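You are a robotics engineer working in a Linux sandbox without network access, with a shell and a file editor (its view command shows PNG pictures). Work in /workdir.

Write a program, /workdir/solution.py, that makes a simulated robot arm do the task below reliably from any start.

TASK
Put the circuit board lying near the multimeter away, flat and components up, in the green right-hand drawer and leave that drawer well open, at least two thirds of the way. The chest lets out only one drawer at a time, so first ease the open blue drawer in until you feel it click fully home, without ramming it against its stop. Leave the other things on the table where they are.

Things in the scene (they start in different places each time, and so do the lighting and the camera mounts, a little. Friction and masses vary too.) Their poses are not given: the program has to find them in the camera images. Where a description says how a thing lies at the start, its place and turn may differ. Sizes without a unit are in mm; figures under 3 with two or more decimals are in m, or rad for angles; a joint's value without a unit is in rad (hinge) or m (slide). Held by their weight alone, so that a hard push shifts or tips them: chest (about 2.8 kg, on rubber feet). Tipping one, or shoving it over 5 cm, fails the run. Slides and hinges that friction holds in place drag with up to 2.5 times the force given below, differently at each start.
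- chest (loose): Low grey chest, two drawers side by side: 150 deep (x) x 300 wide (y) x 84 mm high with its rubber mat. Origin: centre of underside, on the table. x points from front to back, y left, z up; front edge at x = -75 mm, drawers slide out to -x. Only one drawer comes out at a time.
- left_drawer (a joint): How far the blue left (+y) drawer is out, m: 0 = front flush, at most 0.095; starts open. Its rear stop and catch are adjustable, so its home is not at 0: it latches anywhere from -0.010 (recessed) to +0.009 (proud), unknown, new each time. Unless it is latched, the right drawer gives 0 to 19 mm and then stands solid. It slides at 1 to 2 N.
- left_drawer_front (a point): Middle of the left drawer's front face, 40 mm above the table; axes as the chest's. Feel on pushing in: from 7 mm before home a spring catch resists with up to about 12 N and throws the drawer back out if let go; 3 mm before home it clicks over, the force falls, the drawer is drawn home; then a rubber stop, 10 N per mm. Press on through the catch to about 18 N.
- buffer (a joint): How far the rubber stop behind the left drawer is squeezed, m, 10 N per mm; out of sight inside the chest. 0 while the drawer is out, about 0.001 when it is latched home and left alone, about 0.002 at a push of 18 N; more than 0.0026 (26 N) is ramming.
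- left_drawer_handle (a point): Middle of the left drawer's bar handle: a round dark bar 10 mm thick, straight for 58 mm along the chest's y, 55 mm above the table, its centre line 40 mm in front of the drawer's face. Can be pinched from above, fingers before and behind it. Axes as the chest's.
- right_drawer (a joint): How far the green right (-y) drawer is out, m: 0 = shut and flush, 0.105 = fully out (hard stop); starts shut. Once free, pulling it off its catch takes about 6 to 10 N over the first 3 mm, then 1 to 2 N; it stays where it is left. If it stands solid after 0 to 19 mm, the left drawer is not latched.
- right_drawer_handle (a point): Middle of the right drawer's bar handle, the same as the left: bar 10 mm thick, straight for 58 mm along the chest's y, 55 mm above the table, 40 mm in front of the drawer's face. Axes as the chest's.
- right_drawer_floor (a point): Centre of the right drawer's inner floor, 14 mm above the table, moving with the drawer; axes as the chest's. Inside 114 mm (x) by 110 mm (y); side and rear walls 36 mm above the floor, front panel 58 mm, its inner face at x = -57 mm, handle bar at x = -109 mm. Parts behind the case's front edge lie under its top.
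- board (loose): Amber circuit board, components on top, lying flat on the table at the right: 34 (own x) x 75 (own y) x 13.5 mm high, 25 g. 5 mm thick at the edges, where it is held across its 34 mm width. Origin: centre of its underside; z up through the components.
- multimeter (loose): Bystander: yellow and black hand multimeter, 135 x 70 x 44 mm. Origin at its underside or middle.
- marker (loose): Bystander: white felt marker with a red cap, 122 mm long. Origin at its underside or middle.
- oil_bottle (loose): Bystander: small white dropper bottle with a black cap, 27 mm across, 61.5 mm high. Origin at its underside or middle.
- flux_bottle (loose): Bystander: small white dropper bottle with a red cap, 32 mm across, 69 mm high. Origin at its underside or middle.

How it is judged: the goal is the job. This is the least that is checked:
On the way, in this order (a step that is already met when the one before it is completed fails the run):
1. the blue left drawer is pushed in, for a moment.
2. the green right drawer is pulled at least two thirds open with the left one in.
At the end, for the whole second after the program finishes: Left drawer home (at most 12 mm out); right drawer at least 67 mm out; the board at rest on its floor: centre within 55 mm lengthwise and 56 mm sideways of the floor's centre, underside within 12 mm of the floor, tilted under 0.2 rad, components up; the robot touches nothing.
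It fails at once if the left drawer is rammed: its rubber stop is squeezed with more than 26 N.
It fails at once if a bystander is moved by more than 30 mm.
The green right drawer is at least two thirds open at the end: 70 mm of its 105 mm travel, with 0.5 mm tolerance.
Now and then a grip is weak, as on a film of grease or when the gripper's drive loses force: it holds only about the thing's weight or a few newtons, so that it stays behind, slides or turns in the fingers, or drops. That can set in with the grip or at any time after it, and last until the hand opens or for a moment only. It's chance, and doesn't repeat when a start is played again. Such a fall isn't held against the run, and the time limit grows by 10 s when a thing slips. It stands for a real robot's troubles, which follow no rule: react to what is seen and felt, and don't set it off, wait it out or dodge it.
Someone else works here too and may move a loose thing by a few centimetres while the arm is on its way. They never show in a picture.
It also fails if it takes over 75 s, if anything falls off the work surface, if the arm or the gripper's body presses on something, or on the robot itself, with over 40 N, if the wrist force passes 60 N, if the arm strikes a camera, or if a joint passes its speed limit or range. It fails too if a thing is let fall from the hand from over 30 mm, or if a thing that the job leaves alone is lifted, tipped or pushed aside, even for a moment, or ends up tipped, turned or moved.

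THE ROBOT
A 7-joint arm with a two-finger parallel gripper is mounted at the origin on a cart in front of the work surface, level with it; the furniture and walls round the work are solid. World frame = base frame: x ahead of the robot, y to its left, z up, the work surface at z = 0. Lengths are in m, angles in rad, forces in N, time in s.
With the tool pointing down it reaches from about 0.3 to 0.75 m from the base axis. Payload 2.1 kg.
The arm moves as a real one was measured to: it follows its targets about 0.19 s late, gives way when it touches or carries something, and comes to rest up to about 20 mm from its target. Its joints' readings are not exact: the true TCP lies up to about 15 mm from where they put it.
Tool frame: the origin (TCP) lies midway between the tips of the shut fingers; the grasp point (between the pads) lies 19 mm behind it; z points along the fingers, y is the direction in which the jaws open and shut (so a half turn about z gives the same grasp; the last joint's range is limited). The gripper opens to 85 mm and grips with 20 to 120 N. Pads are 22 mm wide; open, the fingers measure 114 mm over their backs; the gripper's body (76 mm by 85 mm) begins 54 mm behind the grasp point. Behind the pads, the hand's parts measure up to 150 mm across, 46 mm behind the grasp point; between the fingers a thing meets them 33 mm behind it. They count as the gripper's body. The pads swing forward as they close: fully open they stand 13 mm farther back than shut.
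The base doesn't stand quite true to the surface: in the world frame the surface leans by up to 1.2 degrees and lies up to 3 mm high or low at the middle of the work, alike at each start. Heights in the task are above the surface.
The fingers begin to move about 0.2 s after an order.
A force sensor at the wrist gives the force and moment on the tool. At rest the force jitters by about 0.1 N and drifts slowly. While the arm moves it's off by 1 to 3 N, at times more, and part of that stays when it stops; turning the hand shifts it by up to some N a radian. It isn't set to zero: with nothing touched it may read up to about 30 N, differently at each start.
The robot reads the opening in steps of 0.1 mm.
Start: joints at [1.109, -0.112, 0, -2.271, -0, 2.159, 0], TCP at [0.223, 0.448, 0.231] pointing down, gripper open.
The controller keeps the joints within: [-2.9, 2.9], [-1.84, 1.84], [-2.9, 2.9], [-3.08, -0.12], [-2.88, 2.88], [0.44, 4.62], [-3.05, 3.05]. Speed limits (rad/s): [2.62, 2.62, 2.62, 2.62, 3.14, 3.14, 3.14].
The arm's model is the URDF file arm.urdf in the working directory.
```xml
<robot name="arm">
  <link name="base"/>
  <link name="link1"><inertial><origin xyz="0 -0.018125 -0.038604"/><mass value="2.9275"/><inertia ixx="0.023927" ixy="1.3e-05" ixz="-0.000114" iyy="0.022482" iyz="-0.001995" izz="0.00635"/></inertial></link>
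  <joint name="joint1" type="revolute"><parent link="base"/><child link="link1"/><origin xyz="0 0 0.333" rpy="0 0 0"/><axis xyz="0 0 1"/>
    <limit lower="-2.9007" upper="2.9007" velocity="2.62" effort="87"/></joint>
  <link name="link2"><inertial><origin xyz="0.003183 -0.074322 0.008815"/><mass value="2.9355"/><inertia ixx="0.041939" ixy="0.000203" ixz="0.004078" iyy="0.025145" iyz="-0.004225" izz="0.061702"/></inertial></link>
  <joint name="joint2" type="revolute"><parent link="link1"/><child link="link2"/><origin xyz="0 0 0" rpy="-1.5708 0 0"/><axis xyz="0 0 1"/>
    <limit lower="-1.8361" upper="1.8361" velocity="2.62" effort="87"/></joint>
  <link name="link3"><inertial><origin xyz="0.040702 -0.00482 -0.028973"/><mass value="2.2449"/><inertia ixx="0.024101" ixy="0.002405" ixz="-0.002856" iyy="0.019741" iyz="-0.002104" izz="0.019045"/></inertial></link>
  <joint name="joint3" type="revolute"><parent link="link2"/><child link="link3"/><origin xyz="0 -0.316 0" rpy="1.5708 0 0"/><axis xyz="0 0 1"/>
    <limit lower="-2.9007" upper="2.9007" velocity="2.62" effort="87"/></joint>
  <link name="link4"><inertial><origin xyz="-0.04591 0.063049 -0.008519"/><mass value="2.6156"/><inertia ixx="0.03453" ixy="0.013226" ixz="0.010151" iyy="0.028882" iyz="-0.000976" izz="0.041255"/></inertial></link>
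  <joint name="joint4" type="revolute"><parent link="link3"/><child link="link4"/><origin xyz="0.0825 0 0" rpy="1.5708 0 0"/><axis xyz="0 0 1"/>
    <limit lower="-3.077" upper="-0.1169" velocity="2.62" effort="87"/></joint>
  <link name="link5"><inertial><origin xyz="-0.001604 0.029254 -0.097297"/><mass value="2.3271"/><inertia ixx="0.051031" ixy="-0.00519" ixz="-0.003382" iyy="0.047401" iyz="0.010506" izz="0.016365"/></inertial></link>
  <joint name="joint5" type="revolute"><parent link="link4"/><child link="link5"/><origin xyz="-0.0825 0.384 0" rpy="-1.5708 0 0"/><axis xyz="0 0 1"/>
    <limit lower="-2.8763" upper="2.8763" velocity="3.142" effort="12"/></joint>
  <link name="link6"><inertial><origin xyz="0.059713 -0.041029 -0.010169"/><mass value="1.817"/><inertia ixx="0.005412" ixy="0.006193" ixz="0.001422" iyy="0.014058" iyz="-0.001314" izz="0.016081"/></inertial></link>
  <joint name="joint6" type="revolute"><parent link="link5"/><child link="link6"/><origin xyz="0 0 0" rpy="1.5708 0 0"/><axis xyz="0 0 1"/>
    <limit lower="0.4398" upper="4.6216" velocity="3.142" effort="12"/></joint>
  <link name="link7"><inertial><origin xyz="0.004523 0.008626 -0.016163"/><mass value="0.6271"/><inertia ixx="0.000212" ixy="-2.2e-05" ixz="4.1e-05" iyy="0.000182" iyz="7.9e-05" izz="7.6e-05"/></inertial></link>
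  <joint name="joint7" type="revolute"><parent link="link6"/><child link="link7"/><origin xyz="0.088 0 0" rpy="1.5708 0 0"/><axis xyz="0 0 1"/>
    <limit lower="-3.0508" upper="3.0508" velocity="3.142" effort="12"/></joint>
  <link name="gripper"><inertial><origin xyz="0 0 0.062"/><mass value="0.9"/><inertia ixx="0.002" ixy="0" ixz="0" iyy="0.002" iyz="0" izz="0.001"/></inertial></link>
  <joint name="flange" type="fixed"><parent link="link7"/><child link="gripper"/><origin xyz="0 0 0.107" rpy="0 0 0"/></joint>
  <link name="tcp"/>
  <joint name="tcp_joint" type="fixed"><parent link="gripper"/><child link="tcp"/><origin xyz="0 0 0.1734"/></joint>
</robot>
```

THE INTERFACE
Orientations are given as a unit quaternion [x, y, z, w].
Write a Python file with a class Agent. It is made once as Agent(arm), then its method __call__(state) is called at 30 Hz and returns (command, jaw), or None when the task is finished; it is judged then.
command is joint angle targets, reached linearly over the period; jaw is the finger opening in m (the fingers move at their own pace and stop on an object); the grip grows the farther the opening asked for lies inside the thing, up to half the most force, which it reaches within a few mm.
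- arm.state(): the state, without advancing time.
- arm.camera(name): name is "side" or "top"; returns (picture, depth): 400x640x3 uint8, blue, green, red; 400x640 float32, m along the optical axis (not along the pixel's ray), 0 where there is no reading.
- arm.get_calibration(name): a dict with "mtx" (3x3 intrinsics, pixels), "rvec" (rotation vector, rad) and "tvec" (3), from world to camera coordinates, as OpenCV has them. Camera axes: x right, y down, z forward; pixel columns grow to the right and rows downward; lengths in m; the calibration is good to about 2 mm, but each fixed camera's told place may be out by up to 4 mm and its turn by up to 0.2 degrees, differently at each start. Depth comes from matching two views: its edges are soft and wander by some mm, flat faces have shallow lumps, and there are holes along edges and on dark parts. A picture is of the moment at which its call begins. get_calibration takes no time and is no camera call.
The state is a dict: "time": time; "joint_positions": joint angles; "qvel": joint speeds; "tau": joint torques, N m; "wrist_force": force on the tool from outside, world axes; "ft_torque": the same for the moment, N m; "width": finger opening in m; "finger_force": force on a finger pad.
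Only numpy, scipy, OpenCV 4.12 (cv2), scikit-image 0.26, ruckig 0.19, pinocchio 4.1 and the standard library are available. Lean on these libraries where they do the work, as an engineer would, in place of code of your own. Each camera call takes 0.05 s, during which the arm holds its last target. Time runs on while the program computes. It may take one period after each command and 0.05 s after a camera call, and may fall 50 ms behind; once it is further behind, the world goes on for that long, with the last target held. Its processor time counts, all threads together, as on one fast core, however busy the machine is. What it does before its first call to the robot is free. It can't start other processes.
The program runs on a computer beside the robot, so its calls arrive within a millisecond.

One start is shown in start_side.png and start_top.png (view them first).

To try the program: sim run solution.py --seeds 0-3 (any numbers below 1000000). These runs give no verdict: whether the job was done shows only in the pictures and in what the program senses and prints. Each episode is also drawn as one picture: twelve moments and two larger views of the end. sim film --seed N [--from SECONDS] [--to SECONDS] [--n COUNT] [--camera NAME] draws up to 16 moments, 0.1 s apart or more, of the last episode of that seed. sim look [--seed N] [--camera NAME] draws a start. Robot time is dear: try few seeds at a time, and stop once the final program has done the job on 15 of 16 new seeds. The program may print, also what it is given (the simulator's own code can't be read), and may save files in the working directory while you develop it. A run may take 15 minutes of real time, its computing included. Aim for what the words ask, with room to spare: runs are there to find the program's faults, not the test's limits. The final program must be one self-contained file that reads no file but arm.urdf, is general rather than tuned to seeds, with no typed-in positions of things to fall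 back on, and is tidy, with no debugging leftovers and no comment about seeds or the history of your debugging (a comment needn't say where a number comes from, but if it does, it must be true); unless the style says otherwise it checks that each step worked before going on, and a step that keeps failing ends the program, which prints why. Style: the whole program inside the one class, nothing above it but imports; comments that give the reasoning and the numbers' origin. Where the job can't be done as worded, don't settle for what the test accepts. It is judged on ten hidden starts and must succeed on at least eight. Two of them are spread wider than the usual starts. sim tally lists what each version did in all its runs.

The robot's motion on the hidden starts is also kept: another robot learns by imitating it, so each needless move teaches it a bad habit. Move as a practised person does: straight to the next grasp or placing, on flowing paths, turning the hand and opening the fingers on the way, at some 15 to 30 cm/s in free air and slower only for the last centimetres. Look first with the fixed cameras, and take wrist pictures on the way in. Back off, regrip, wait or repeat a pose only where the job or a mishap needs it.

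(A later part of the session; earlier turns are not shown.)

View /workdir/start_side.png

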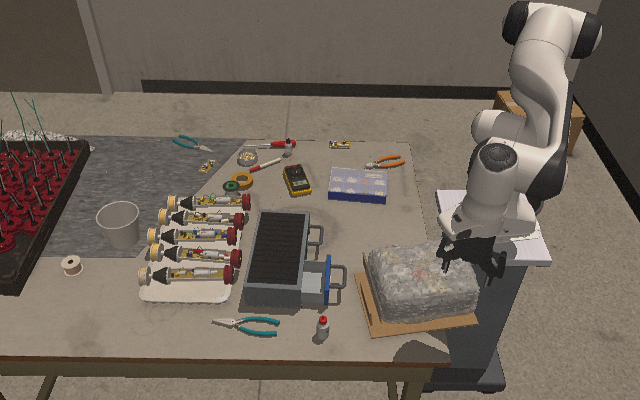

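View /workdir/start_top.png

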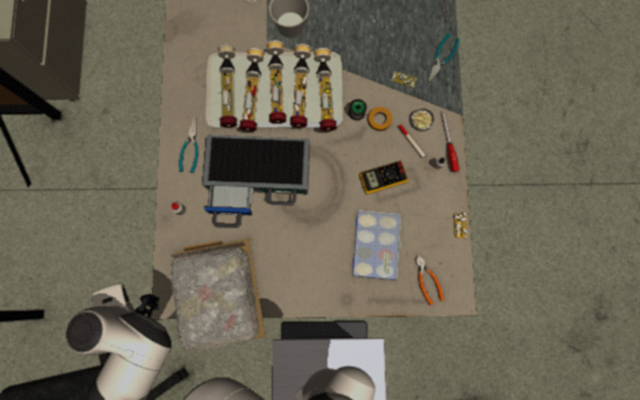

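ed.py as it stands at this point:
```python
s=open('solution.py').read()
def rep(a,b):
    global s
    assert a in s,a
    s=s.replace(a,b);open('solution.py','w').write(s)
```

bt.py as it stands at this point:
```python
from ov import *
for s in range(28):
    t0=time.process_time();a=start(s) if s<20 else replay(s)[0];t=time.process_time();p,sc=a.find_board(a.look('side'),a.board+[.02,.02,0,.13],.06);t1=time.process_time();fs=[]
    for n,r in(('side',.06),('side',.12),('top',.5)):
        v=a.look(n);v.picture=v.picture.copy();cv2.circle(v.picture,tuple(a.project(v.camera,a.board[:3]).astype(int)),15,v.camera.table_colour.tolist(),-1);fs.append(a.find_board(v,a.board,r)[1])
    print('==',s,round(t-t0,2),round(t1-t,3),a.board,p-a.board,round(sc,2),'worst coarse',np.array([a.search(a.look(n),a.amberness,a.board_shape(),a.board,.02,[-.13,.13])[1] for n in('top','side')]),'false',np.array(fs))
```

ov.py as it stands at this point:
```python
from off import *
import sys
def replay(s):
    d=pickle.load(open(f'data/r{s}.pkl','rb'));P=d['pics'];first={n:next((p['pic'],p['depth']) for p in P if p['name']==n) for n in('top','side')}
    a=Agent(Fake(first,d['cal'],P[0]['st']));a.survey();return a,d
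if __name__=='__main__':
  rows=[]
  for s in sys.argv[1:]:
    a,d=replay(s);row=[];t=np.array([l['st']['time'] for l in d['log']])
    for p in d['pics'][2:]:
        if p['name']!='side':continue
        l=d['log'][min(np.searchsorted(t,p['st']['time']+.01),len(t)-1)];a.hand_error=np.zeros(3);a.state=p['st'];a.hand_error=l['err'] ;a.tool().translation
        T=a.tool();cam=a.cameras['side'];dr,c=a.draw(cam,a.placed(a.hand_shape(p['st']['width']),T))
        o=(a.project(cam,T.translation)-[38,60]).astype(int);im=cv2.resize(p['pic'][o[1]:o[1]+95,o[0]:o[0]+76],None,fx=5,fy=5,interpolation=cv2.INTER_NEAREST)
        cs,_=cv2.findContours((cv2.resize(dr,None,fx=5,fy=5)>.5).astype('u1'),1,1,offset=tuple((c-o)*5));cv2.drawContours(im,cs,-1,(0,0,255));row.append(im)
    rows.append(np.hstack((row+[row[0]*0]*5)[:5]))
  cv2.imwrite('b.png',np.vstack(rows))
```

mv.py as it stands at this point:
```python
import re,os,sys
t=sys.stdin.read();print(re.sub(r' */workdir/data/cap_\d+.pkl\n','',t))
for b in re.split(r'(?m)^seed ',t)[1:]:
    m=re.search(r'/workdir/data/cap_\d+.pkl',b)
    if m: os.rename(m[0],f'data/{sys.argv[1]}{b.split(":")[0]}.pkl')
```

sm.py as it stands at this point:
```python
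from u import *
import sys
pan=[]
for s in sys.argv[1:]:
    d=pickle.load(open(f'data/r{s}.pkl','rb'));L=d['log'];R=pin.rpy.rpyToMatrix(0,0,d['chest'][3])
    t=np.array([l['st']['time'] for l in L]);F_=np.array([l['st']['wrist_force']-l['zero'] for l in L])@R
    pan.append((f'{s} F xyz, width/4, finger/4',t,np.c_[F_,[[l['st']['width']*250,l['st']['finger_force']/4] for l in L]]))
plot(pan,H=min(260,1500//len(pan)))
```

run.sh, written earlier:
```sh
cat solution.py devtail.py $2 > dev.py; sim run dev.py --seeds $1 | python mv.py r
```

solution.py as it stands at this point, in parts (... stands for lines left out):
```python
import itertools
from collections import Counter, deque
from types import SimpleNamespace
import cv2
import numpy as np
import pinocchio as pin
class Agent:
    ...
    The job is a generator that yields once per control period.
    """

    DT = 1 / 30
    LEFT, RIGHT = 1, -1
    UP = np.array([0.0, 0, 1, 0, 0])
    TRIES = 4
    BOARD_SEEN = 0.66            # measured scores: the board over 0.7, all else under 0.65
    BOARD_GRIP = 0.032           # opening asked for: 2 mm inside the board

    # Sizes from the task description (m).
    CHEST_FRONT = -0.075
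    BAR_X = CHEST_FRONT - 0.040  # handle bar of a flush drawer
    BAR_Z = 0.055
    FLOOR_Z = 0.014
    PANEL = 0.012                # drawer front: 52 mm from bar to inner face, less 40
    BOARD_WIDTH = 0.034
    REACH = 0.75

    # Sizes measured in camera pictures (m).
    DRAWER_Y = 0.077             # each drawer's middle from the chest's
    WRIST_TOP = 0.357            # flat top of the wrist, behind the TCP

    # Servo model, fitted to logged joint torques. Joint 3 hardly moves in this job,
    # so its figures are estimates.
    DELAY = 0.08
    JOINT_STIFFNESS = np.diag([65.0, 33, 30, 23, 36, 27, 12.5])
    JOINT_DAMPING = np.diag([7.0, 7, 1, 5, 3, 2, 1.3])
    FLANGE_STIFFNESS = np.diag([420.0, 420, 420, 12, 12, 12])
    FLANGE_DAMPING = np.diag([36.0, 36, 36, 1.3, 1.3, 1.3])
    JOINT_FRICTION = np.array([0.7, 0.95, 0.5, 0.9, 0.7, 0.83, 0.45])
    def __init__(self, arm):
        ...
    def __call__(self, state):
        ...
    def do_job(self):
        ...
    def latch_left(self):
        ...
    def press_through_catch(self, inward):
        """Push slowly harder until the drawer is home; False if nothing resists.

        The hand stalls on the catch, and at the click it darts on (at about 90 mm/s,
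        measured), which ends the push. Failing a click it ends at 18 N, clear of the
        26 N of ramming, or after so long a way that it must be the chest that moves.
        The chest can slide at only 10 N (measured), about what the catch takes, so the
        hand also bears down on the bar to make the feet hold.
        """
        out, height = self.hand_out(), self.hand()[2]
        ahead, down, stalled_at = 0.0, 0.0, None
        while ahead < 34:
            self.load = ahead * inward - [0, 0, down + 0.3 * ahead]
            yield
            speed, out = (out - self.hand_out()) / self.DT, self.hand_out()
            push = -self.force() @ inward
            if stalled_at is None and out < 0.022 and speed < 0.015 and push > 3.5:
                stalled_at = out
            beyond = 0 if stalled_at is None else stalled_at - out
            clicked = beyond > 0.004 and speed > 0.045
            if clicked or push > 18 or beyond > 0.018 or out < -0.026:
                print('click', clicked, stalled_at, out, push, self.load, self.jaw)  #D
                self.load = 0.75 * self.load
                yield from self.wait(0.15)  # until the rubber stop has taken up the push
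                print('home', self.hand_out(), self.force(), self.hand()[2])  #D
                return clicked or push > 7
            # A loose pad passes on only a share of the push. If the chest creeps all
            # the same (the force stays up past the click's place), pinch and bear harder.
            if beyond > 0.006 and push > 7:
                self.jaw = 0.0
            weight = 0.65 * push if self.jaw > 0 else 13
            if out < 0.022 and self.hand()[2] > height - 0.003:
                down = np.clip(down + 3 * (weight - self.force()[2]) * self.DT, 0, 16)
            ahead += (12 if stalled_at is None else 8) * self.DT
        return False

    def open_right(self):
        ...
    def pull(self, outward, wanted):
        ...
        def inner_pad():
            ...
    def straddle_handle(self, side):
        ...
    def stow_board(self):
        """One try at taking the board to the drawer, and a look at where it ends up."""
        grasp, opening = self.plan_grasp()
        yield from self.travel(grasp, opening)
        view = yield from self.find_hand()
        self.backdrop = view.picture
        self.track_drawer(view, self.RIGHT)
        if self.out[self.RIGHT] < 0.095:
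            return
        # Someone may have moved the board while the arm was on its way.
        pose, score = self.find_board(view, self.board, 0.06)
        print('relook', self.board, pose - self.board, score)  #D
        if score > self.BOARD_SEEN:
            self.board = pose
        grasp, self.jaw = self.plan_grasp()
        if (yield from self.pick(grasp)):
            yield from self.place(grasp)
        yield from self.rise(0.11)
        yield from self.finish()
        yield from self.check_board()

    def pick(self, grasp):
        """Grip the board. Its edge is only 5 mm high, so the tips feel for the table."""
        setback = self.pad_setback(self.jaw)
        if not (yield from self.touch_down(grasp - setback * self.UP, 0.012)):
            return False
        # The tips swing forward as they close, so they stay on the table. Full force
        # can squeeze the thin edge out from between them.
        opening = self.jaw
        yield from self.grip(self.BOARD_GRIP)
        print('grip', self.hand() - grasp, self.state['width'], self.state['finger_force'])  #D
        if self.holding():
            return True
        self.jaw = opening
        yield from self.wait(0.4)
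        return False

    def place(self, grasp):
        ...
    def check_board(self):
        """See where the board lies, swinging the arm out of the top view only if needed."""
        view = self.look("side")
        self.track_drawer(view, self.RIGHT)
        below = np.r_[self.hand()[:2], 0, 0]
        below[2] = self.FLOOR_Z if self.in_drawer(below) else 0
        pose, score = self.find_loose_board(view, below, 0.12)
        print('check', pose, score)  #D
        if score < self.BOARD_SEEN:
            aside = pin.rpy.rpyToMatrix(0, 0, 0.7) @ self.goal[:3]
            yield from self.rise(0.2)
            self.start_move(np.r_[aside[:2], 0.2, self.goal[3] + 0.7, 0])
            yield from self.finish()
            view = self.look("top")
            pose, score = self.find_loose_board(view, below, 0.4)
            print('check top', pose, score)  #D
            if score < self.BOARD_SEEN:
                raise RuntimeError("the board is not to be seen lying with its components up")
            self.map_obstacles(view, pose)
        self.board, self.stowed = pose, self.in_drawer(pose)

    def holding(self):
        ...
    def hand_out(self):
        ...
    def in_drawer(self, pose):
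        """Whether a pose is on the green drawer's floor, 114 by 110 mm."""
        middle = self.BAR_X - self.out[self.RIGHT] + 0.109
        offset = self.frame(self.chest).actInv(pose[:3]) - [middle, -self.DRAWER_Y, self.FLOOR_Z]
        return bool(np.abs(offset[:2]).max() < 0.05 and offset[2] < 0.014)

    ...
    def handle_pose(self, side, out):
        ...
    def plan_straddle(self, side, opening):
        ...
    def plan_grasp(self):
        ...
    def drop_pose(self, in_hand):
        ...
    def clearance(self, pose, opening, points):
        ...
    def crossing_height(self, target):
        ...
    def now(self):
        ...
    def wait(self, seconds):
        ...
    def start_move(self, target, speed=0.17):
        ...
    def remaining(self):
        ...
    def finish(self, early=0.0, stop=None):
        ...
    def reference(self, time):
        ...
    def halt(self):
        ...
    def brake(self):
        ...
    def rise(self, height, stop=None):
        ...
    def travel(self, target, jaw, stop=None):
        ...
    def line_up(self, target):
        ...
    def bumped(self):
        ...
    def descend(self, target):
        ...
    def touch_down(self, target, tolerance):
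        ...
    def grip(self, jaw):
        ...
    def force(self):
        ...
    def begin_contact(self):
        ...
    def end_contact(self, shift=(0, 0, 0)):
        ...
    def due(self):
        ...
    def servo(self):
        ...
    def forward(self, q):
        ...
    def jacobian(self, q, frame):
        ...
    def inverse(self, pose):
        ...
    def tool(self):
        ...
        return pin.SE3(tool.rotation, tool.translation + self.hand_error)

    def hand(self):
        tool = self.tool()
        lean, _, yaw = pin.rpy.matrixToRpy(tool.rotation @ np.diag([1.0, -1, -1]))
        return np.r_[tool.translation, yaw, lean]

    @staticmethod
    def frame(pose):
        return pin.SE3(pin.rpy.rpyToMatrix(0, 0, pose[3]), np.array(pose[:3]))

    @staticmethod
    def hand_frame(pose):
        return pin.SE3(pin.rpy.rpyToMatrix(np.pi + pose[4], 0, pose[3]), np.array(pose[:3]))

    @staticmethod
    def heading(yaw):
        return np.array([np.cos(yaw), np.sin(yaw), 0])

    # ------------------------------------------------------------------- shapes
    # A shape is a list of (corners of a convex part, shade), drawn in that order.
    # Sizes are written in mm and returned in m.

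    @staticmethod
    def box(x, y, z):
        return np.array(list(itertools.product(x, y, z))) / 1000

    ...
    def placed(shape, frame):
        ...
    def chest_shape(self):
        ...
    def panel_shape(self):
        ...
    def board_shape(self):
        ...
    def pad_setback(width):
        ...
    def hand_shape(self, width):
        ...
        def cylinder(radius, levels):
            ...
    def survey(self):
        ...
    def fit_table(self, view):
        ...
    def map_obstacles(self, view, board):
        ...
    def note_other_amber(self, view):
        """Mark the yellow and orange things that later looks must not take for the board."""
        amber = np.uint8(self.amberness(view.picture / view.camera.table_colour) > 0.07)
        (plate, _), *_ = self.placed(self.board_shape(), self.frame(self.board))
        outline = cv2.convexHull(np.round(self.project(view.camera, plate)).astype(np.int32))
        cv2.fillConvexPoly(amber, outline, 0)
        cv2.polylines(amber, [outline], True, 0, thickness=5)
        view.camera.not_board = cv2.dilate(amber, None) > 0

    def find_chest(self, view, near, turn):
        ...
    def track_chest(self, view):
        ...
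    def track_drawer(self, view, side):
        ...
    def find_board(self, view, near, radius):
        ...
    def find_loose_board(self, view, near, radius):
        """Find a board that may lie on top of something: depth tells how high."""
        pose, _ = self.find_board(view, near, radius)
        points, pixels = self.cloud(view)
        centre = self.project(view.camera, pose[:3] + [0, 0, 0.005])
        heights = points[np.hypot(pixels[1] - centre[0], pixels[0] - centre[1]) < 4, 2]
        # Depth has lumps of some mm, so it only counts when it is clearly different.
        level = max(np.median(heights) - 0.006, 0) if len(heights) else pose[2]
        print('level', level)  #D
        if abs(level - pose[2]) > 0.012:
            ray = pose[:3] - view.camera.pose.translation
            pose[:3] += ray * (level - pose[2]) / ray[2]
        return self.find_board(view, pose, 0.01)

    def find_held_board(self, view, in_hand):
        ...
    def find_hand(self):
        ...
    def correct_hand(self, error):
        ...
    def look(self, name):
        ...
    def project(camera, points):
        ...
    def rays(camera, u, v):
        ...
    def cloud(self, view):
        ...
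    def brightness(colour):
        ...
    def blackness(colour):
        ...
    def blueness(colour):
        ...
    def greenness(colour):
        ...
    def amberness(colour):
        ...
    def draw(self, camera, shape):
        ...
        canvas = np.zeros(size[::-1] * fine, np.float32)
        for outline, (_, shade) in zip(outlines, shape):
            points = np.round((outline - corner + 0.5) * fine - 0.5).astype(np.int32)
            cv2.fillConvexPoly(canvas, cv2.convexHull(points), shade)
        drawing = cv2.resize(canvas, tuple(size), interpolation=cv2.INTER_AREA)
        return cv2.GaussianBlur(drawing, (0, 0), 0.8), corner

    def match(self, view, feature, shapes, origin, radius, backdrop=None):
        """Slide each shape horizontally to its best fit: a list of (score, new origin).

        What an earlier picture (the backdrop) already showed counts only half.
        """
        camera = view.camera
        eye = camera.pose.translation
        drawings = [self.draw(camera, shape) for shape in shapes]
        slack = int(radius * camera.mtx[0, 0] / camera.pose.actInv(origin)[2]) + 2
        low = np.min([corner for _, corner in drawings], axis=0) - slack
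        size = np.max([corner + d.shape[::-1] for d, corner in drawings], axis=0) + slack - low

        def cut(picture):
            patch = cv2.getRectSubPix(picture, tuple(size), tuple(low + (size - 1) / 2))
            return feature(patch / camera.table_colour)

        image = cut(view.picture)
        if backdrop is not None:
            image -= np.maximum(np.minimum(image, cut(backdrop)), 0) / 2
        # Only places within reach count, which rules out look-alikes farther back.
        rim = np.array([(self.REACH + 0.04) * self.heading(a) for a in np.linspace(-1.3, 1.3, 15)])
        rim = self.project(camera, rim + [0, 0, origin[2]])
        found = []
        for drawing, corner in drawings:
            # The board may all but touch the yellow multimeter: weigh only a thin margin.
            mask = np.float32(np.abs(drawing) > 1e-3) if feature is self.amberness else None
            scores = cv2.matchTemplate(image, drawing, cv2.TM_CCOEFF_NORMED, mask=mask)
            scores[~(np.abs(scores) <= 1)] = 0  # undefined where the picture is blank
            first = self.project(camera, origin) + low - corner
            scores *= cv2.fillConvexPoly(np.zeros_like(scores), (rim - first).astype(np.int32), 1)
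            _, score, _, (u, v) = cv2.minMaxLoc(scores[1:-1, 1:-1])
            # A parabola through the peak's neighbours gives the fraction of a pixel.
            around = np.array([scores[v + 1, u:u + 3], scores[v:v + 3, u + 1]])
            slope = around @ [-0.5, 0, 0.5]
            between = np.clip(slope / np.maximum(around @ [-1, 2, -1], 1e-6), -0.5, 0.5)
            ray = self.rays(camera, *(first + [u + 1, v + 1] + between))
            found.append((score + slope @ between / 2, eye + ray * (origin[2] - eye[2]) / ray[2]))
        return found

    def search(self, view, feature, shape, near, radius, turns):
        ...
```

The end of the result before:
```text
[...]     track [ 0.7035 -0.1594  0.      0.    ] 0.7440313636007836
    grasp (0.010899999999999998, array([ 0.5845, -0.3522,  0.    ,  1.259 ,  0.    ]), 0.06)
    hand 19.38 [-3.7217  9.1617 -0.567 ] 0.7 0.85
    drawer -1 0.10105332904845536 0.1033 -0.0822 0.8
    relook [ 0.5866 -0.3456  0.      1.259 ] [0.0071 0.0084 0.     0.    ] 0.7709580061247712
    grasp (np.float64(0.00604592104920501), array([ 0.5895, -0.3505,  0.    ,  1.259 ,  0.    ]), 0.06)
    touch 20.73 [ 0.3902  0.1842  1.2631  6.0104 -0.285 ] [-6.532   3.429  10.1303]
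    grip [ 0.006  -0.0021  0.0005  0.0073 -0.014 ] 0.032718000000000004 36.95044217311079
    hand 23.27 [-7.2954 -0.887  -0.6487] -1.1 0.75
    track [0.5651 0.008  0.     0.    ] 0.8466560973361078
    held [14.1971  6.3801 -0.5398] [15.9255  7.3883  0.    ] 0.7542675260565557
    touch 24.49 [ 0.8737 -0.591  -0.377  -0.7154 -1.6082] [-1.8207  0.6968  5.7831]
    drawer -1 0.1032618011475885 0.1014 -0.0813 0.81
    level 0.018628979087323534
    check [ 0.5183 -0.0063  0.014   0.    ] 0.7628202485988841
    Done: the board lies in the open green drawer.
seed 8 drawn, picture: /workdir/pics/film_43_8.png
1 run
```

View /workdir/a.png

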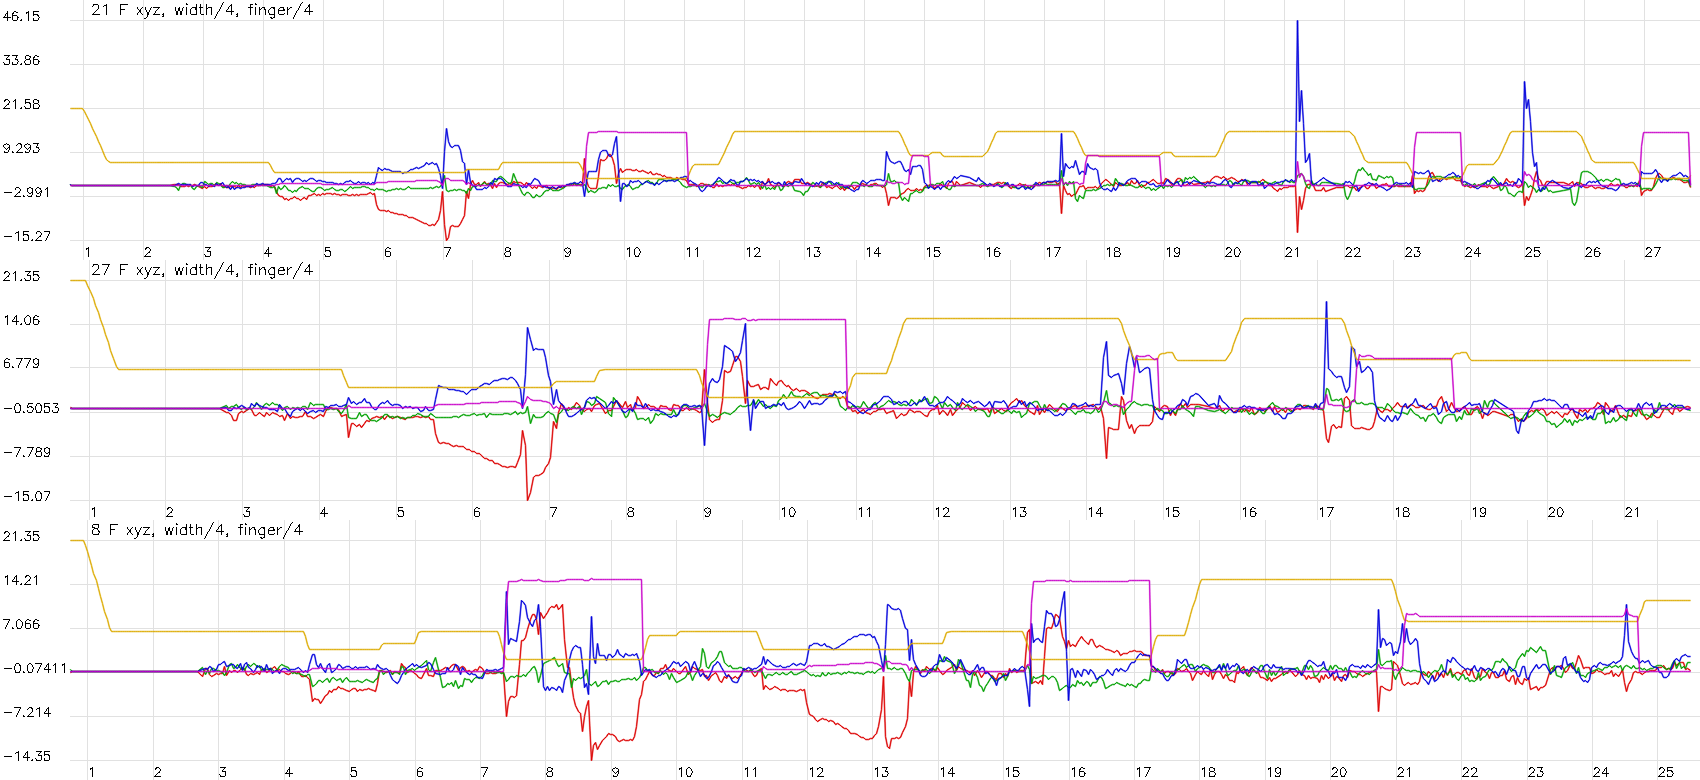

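```bash
cd /workdir; python - <<'E'
import cv2,numpy as np
cv2.imwrite('b.png',cv2.resize(np.vstack([cv2.imread(f'pics/film_42_{s}.png')[700:1020] for s in(21,27)]),None,fx=1.6,fy=1.6,interpolation=2))
E
```

View /workdir/b.png

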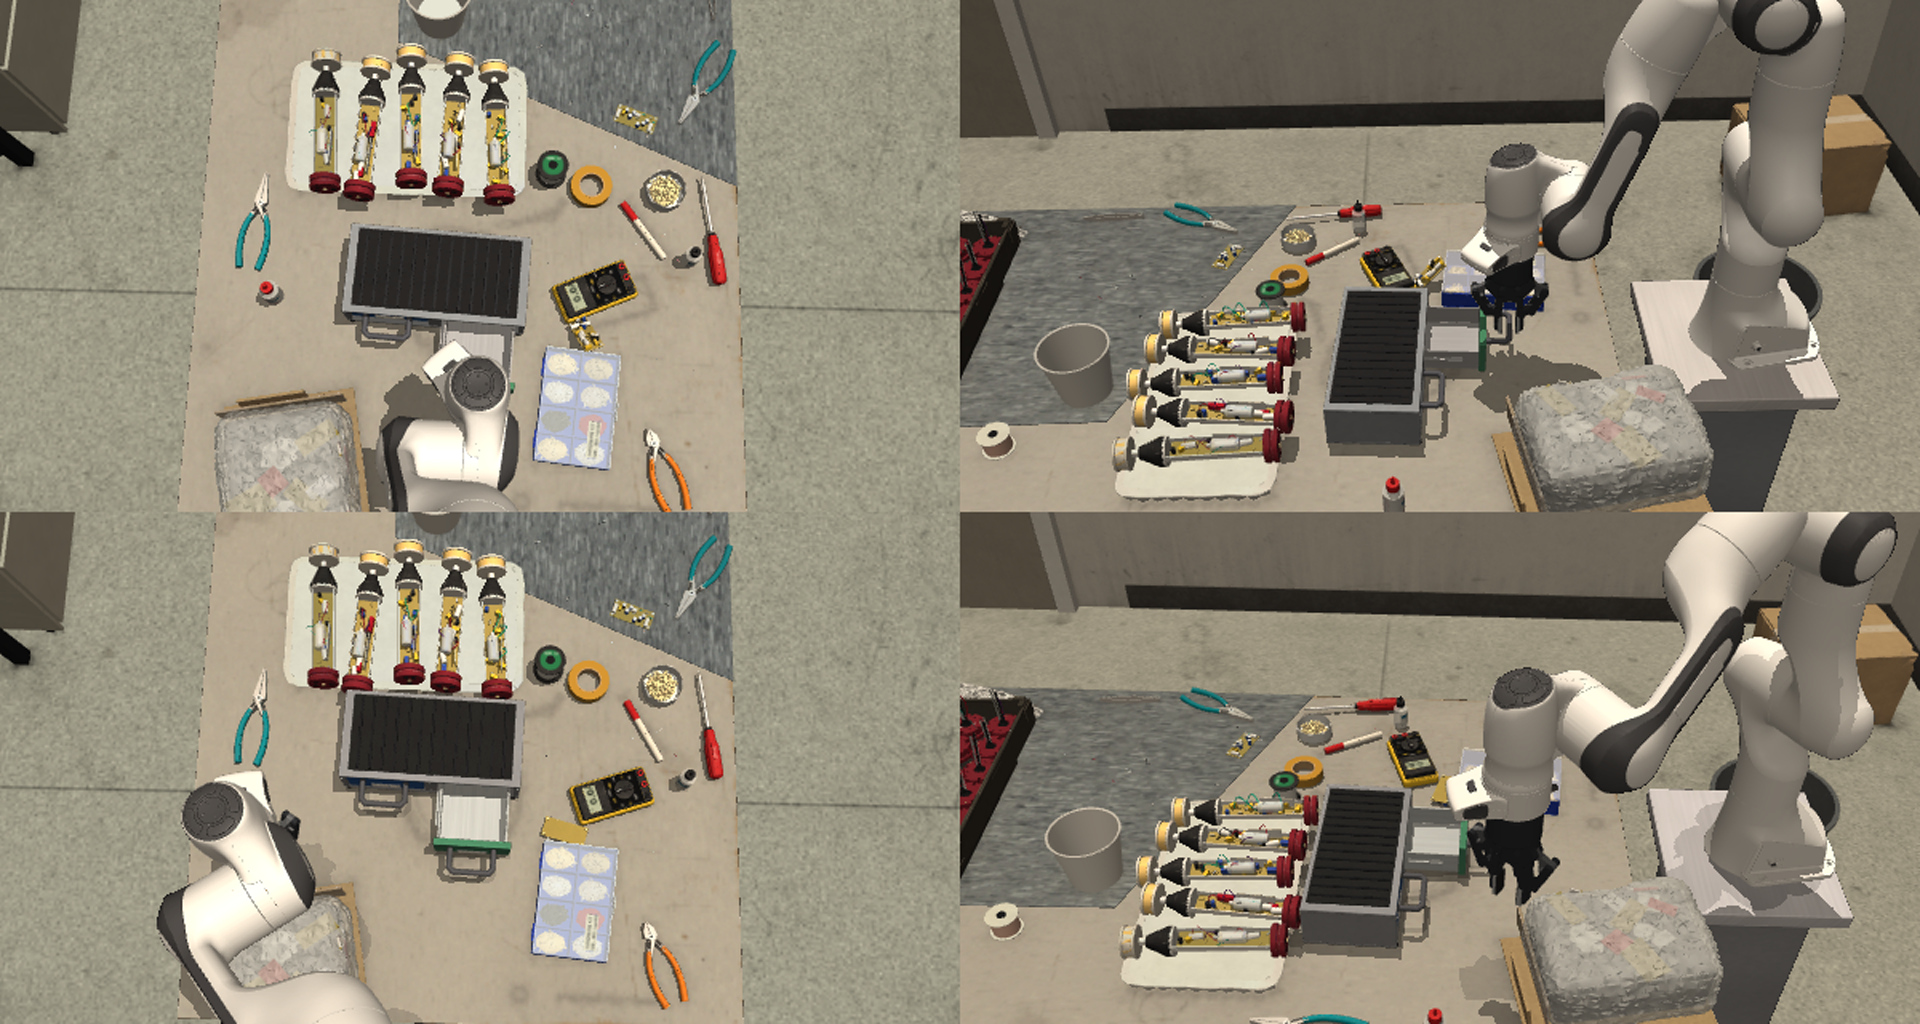

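```bash
cd /workdir; python - <<'E'
from ed import rep
rep('''            # The board may all but touch the yellow multimeter: weigh only a thin margin.
            mask = np.float32(np.abs(drawing) > 1e-3) if feature is self.amberness else None
            scores = cv2.matchTemplate(image, drawing, cv2.TM_CCOEFF_NORMED, mask=mask)
            scores[~(np.abs(scores) <= 1)] = 0  # undefined where the picture is blank
''','''            if feature is self.amberness:
                scores = self.board_scores(image, drawing)
            else:
                scores = cv2.matchTemplate(image, drawing, cv2.TM_CCOEFF_NORMED)
''')
rep('''    def match(self''','''    @staticmethod
    def board_scores(image, drawing):
        """Correlate within a thin margin only, as the yellow multimeter may lie very close,
        and discount faint patterns: real amber comes near the feature's top of 0.25."""
        mask = np.float32(np.abs(drawing) > 1e-3)
        scores = cv2.matchTemplate(image, drawing, cv2.TM_CCOEFF_NORMED, mask=mask)
        scores[~(np.abs(scores) <= 1)] = 0  # undefined where the picture is blank
        strength = cv2.matchTemplate(image, drawing, cv2.TM_CCORR) / np.sum(drawing**2)
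        return scores * np.clip(strength / 0.09, 0, 1)

    def match(self''')
rep("        self.backdrop = view.picture\n","")
rep("(view, below, 0.12)","(view, below, 0.15)")
rep("cv2.dilate(amber, None) > 0","cv2.dilate(cv2.medianBlur(amber, 3), None) > 0")
rep('''        yield from self.grip(self.BOARD_GRIP)
        print('grip', self.hand() - grasp, self.state['width'], self.state['finger_force'])  #D
        if self.holding():
            return True
        self.jaw = opening
        yield from self.wait(0.4)
        return False
''','''        for _ in range(2):
            yield from self.grip(self.BOARD_GRIP)
            print('grip', self.hand() - grasp, self.state['width'], self.state['finger_force'])  #D
            between = self.holding()
            # A sound grip reads about 33 N (measured); a feeble one is taken afresh.
            if between and self.state["finger_force"] > 12:
                return True
            self.jaw = opening
            yield from self.wait(0.4)
            if not between:
                break
        return False
''')
E
python bt.py | grep == | cut -c1-18,75-; python - <<'E' | grep ==
from ov import *
for s in(21,27,8,20,22,23,24,25,26):
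    a,d=replay(s)
    for p in (d['pics'][2:] if s in(21,27) else d['pics'][-1:]):
        if s not in(21,27) or 19<p['st']['time']<23:
            a.arm.ims[p['name']]=(p['pic'],p['depth']);a.state=p['st'];h=a.hand();print('==',s,p['name'],p['st']['time'],a.find_loose_board(a.look(p['name']),np.r_[h[:2],0,0],.15 if p['name']=='side' else .5))
E
```

```text
== 0 0.86 0.037 [ ] 0.76 worst coarse [0.833 0.688] false [0.062 0.078 0.092]
== 1 0.82 0.036 [ ] 0.83 worst coarse [0.814 0.777] false [0.044 0.062 0.092]
== 2 0.85 0.038 [ ] 0.78 worst coarse [0.82  0.723] false [0.022 0.061 0.109]
== 3 0.87 0.033 [ ] 0.84 worst coarse [0.816 0.799] false [0.133 0.175 0.104]
== 4 0.28 0.037 [ ] 0.87 worst coarse [0.82  0.846] false [0.068 0.091 0.086]
== 5 0.84 0.033 [ ] 0.87 worst coarse [0.809 0.844] false [0.025 0.038 0.159]
== 6 0.84 0.034 [ ] 0.86 worst coarse [0.765 0.747] false [0.029 0.13  0.199]
== 7 0.85 0.034 [ ] 0.88 worst coarse [0.8   0.828] false [0.031 0.045 0.056]
== 8 0.86 0.033 [ ] 0.84 worst coarse [0.802 0.782] false [0.012 0.069 0.033]
== 9 0.85 0.038 [ ] 0.84 worst coarse [0.826 0.787] false [0.18  0.18  0.167]
== 10 0.81 0.035 [ ] 0.82 worst coarse [0.841 0.812] false [0.021 0.088 0.16 ]
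== 11 0.83 0.032 [ ] 0.77 worst coarse [0.808 0.712] false [0.028 0.068 0.078]
== 12 0.81 0.033 [ ] 0.79 worst coarse [0.846 0.733] false [0.04  0.05  0.191]
== 13 0.8 0.033 [ ] 0.74 worst coarse [0.81  0.704] false [0.104 0.125 0.088]
== 14 0.83 0.037 [ ] 0.84 worst coarse [0.819 0.819] false [0.081 0.077 0.136]
== 15 0.84 0.038 [ ] 0.83 worst coarse [0.823 0.811] false [0.112 0.112 0.14 ]
== 16 0.82 0.032 [ ] 0.77 worst coarse [0.812 0.696] false [0.028 0.046 0.083]
== 17 0.85 0.038 [ ] 0.84 worst coarse [0.827 0.835] false [0.018 0.12  0.107]
== 18 0.84 0.033 [ ] 0.8 worst coarse [0.83  0.745] false [0.058 0.082 0.088]
== 19 0.81 0.038 [ ] 0.83 worst coarse [0.812 0.789] false [0.05  0.077 0.145]
== 20 0.82 0.032 [ ] 0.82 worst coarse [0.817 0.795] false [0.07  0.086 0.116]
== 21 0.82 0.037 [ ] 0.84 worst coarse [0.809 0.785] false [0.062 0.076 0.118]
== 22 0.84 0.033 [ ] 0.86 worst coarse [0.804 0.827] false [0.028 0.123 0.14 ]
== 23 0.81 0.036 [ ] 0.82 worst coarse [0.803 0.8  ] false [0.072 0.072 0.119]
== 24 0.82 0.037 [.84 worst coarse [0.803 0.793] false [0.147 0.139 0.063]
== 25 0.83 0.033 [ ] 0.83 worst coarse [0.806 0.773] false [0.06  0.094 0.074]
== 26 0.79 0.037 [ ] 0.78 worst coarse [0.824 0.701] false [0.054 0.045 0.194]
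== 27 0.82 0.032 [ ] 0.79 worst coarse [0.78  0.772] false [0.05  0.051 0.139]
== 21 side 19.4833 (array([ 0.553, -0.193,  0.   ,  1.609]), np.float64(0.5864113833951486))
== 21 top 20.45 (array([ 0.532, -0.17 ,  0.032,  1.471]), np.float64(0.4075288703718418))
== 21 side 20.6667 (array([ 0.553, -0.193,  0.   ,  1.621]), np.float64(0.6096434577019914))
== 21 side 21.7167 (array([ 0.553, -0.193,  0.   ,  1.621]), np.float64(0.6143069958668014))
== 21 top 21.8667 (array([ 0.531, -0.17 ,  0.034,  1.471]), np.float64(0.3995227061401229))
== 21 side 22.0833 (array([ 0.553, -0.193,  0.   ,  1.621]), np.float64(0.6069801032913457))
== 27 side 19.3167 (array([ 0.538, -0.024,  0.107,  1.359]), np.float64(0.552802575212098))
== 27 top 21.8917 (array([ 0.544, -0.134,  0.   ,  1.259]), np.float64(0.525207675275656))
== 8 side 25.525 (array([ 0.518, -0.001,  0.019, -0.05 ]), np.float64(0.7154719443095676))
== 20 side 18.0167 (array([0.509, 0.013, 0.024, 3.142]), np.float64(0.7052915372718028))
== 22 side 18.9 (array([0.544, 0.078, 0.   , 3.192]), np.float64(0.8088909741515065))
== 23 side 18.2333 (array([ 0.552,  0.053,  0.   , -0.2  ]), np.float64(0.847398565567732))
== 24 side 17.8917 (array([ 0.523,  0.033,  0.023, -0.1  ]), np.float64(0.8468306368267869))
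== 25 side 18.375 (array([ 0.52 ,  0.091,  0.018, -0.1  ]), np.float64(0.8213214158608995))
== 26 side 18.175 (array([0.545, 0.067, 0.013, 3.192]), np.float64(0.7853558340280058))
```

```bash
cd /workdir; python - <<'E'
from ed import rep
rep("    BOARD_SEEN = 0.66            # measured scores: the board over 0.7, all else under 0.65\n","")
rep("    # Servo model, fitted","""    # Measured match scores: the board in plain view over 0.7, lying tilted about 0.6,
    # anything else under 0.2.
    BOARD_CLEAR = 0.68
    BOARD_SEEN = 0.45

    # Servo model, fitted""")
rep("        if score > self.BOARD_SEEN:\n            self.board = pose","""        moved = np.linalg.norm(pose[:2] - self.board[:2]) > 0.015
        if score > (self.BOARD_SEEN if moved and self.board[2] < 0.01 else self.BOARD_CLEAR):
            self.board = pose""")
rep("        if score < self.BOARD_SEEN:\n            aside","        if score < self.BOARD_CLEAR or (pose[2] > 0.01 and not self.in_drawer(pose)):\n            aside")
rep('''                raise RuntimeError("the board is not to be seen lying with its components up")
''','''                raise RuntimeError("the board has got out of sight")
            bare_plate = self.board_shape()[:1]
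            if self.search(view, self.amberness, bare_plate, pose, 0.015, [-0.1, 0, 0.1])[1] > score + 0.2:
                raise RuntimeError("the board has landed upside down, and I cannot turn it over")
''')
rep("offset[2] < 0.014","offset[2] < 0.018");rep("abs(level - pose[2]) > 0.012","abs(level - pose[2]) > 0.014")
E
sed "s/plan=\[.*\];/plan=['carry'];/" inj_drop.py > i1.py; sed "s/plan=\[.*\];/plan=['carry','descent'];/; s/,.55)/,.1)/" inj_drop.py > i2.py
F='straddle|drawer -?1|track|click|home|hand|chest|level'
sh run.sh 21,25 i1.py | grep -v -E "$F"; sh run.sh 27 i2.py | grep -v -E "$F"
sed 's/weight = 0.65 \* push/weight = 0 * push/' solution.py | cat - devtail.py > dev.py; sim run dev.py --seeds 8 | python mv.py r | grep -E 'seed|peaks|click|home|track|LOCK|Done|Giv'; python sm.py 21 25 27 8
```

View /workdir/a.png

```text
seed 21: ran (23.94 s, 1.52 s of it while the program computed)
  peaks (forces smoothed over 0.04 s; joint_speed as a share of its limit): {'wrist_N': 18.42, 'joint_speed': 0.34}
  printed:
    board [ 0.5438 -0.2996  0.      3.0916] 0.869677331945182
    grasp (0.012999999999999998, array([ 0.5438, -0.2996,  0.    , -0.05  ,  0.    ]), 0.06)
    relook [ 0.5438 -0.2996  0.      3.0916] [-0.0001 -0.0026  0.      0.    ] 0.8357107416928033
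    grasp (0.012999999999999998, array([ 0.5438, -0.3021,  0.    , -0.05  ,  0.    ]), 0.06)
    touch 14.41 [ 1.1535  1.1961  1.1127 -6.1328  0.9256] [-7.1163  3.6415 17.7277]
    grip [ 0.0032 -0.0067  0.0003 -0.0109 -0.0092] 0.032718000000000004 33.23557237185014
    check [ 0.5464 -0.2952  0.      3.0416] 0.8242971617783333
    grasp (0.012999999999999998, array([ 0.5464, -0.2952,  0.    , -0.1   ,  0.    ]), 0.06)
    relook [ 0.5464 -0.2952  0.      3.0416] [0.0001 0.0006 0.     0.05  ] 0.8275379564860642
    grasp (0.012999999999999998, array([ 0.5464, -0.2946,  0.    , -0.05  ,  0.    ]), 0.06)
    touch 17.31 [1.0218 0.6005 0.9123 4.5154 3.6807] [-1.5091  0.6674  8.6311]
    grip [ 0.0034 -0.0072 -0.0001 -0.0016 -0.006 ] 0.032718000000000004 33.45715833362192
    INJECT carry 18.7417
    check [ 0.5483 -0.1965  0.      1.409 ] 0.6133611604226348
    check top [ 0.5313 -0.1699  0.0326  1.4208] 0.3984864591725237
    Giving up: the board has got out of sight.
seed 25: ran (37.95 s, 3.38 s of it while the program computed)
  peaks (forces smoothed over 0.04 s; joint_speed as a share of its limit): {'wrist_N': 45.39, 'joint_speed': 0.34}
  printed:
    board [ 0.4718 -0.3322  0.      5.7596] 0.8677529318710868
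    grasp (0.012999999999999998, array([ 0.4718, -0.3322,  0.    , -0.5236,  0.    ]), 0.06)
    relook [ 0.4718 -0.3322  0.      5.7596] [-0.0042 -0.0051  0.      0.    ] 0.836804008273211
    grasp (0.012999999999999998, array([ 0.4677, -0.3373,  0.    , -0.5236,  0.    ]), 0.06)
    touch 13.72 [ 1.1662  0.1436 -1.0308  1.2895  0.4145] [-6.1465  4.4899 15.1699]
    grip [-0.0018 -0.0102 -0.0018 -0.0074 -0.0079] 0.032718000000000004 33.58893565891776
    INJECT carry 15.15
    check [ 0.5152 -0.2465  0.      0.6354] 0.1914667127905006
    check top [ 0.4801 -0.2404  0.      5.9714] 0.8150318589281863
    grasp (np.float64(-0.00795961326919314), array([ 0.4868, -0.2425,  0.    , -0.3118,  0.    ]), 0.053)
    relook [ 0.4801 -0.2404  0.      5.9714] [ 0.0286 -0.0328  0.      1.8326] 0.2641413871088112
    grasp (np.float64(-0.00795961326919314), array([ 0.4868, -0.2425,  0.    , -0.3118,  0.    ]), 0.053)
    touch 21.32 [ 1.4991 -2.862  37.505  -3.3428  1.9102] [-38.3341   7.4043 107.744 ]
    check [ 0.5364 -0.2651  0.      8.8894] 0.24965549835779072
    check top [ 0.4801 -0.2404  0.      5.9714] 0.8249621787361183
    grasp (np.float64(-0.005311416206374209), array([ 0.4935, -0.2447,  0.    , -0.3118,  0.    ]), 0.046)
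    relook [ 0.4801 -0.2404  0.      5.9714] [ 0.0288 -0.0327  0.      1.8326] 0.2681398558288675
    grasp (np.float64(-0.005311416206374209), array([ 0.4935, -0.2447,  0.    , -0.3118,  0.    ]), 0.046)
    touch 27.08 [  2.402   -0.265   36.9133 -20.9024   6.4393] [-20.1739   3.1427  52.6003]
    check [ 0.5022 -0.2565  0.      3.7652] 0.2527209203684296
    check top [ 0.4801 -0.2404  0.      5.9714] 0.8265194541930595
    grasp (np.float64(-0.005841348574646833), array([ 0.4801, -0.2404,  0.    , -0.3118,  0.    ]), 0.053)
    relook [ 0.4801 -0.2404  0.      5.9714] [ 0.0334 -0.0098  0.      0.8472] 0.2657812227449576
    grasp (np.float64(-0.005841348574646833), array([ 0.4801, -0.2404,  0.    , -0.3118,  0.    ]), 0.053)
    touch 32.83 [ 1.2055 -1.044  38.6802 -0.9577  5.3831] [-2.2593  3.5999 21.157 ]
    check [ 0.5368 -0.2635  0.      2.668 ] 0.2807051323911074
    check top [ 0.48   -0.2404  0.      5.9714] 0.8239505472347135
    Giving up: the board does not get into the drawer in 4 tries.
seed 21 drawn, picture: /workdir/pics/film_45_21.png
seed 25 drawn, picture: /workdir/pics/film_45_25.png
2 run

seed 27: ran (26.26 s, 1.01 s of it while the program computed)
  peaks (forces smoothed over 0.04 s; joint_speed as a share of its limit): {'wrist_N': 15.77, 'joint_speed': 0.55}; upsets: ['board was moved 32 mm at 12.0 s']
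  printed:
    board [ 0.555  -0.3038  0.      4.4506] 0.8018732609093386
    grasp (np.float64(0.010382936907079823), array([ 0.555 , -0.3038,  0.    ,  1.309 ,  0.    ]), 0.06)
    relook [ 0.555  -0.3038  0.      4.4506] [-0.029   0.0137  0.     -0.05  ] 0.7483674151345652
    grasp (0.012999999999999998, array([ 0.526 , -0.2901,  0.    ,  1.259 ,  0.    ]), 0.06)
    touch 14.29 [ 1.4999  1.897   0.4788 -8.4486 -1.6778] [-8.0286  3.9327 14.9018]
    grip [ 0.0075 -0.     -0.0001 -0.0032 -0.0157] 0.032718000000000004 34.866010072873905
    INJECT carry 15.2583
    check [ 0.5152 -0.2711  0.      4.1888] 0.7822043211922163
    grasp (0.012999999999999998, array([ 0.5152, -0.2711,  0.    ,  1.0472,  0.    ]), 0.06)
    relook [ 0.5152 -0.2711  0.      4.1888] [-0.      0.0001  0.      0.    ] 0.7733808790575059
    grasp (0.012999999999999998, array([ 0.5152, -0.271 ,  0.    ,  1.0472,  0.    ]), 0.06)
    touch 17.73 [ 1.8218  0.7339  0.4285 -2.2906 -0.743 ] [-7.0607  3.5849 18.0388]
    grip [ 0.0084 -0.0025 -0.0004 -0.0017 -0.0166] 0.032718000000000004 35.22905858466402
    check [ 0.518  -0.271   0.      4.1888] 0.7787135972780052
    grasp (0.012999999999999998, array([ 0.518 , -0.271 ,  0.    ,  1.0472,  0.    ]), 0.06)
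    relook [ 0.518  -0.271   0.      4.1888] [-0.0001 -0.0002  0.      0.    ] 0.7536247980440601
    grasp (0.012999999999999998, array([ 0.5179, -0.2712,  0.    ,  1.0472,  0.    ]), 0.06)
    touch 20.58 [1.3241 1.9143 1.0549 1.3364 0.4063] [-1.8563  0.065   6.8629]
    grip [ 0.0083 -0.001   0.      0.0032 -0.0163] 0.032718000000000004 35.52233008551411
    held [-3.3245  7.7214 -0.0096] [-2.2815  5.7928  0.    ] 0.6249745343227917
    INJECT descent 23.0167
    touch 23.75 [ 0.4026 -1.5254  5.3235 -8.7347 -2.7186] [-3.3103 -1.0605  9.6305]
    check [0.5524 0.0204 0.014  3.1916] 0.8010236107915767
    Done: the board lies in the open green drawer.
seed 27 drawn, picture: /workdir/pics/film_46_27.png
1 run

seed 8: ran (20.54 s, 0.66 s of it while the program computed)
  peaks (forces smoothed over 0.04 s; joint_speed as a share of its limit): {'wrist_N': 12.48, 'joint_speed': 0.49}; upsets: ['board was moved 16 mm at 12.5 s']
    track [ 0.2088 -0.072   0.      0.    ] 0.8718158100235448
    click True 0.0014342834965290624 -0.00584023509392502 1.5411338051263062 [21.5544  1.403  -6.8075] 0.014
    home -0.010539915754251117 [-8.2632 -0.4258  2.7036] 0.04643920159364304
    track [ 2.9483 -0.2129  0.      0.    ] 0.7430572365046346
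    track [ 2.6866 -0.0544  0.      0.    ] 0.8545074688128275
    Done: the board lies in the open green drawer.
seed 8 drawn, picture: /workdir/pics/film_47_8.png
```

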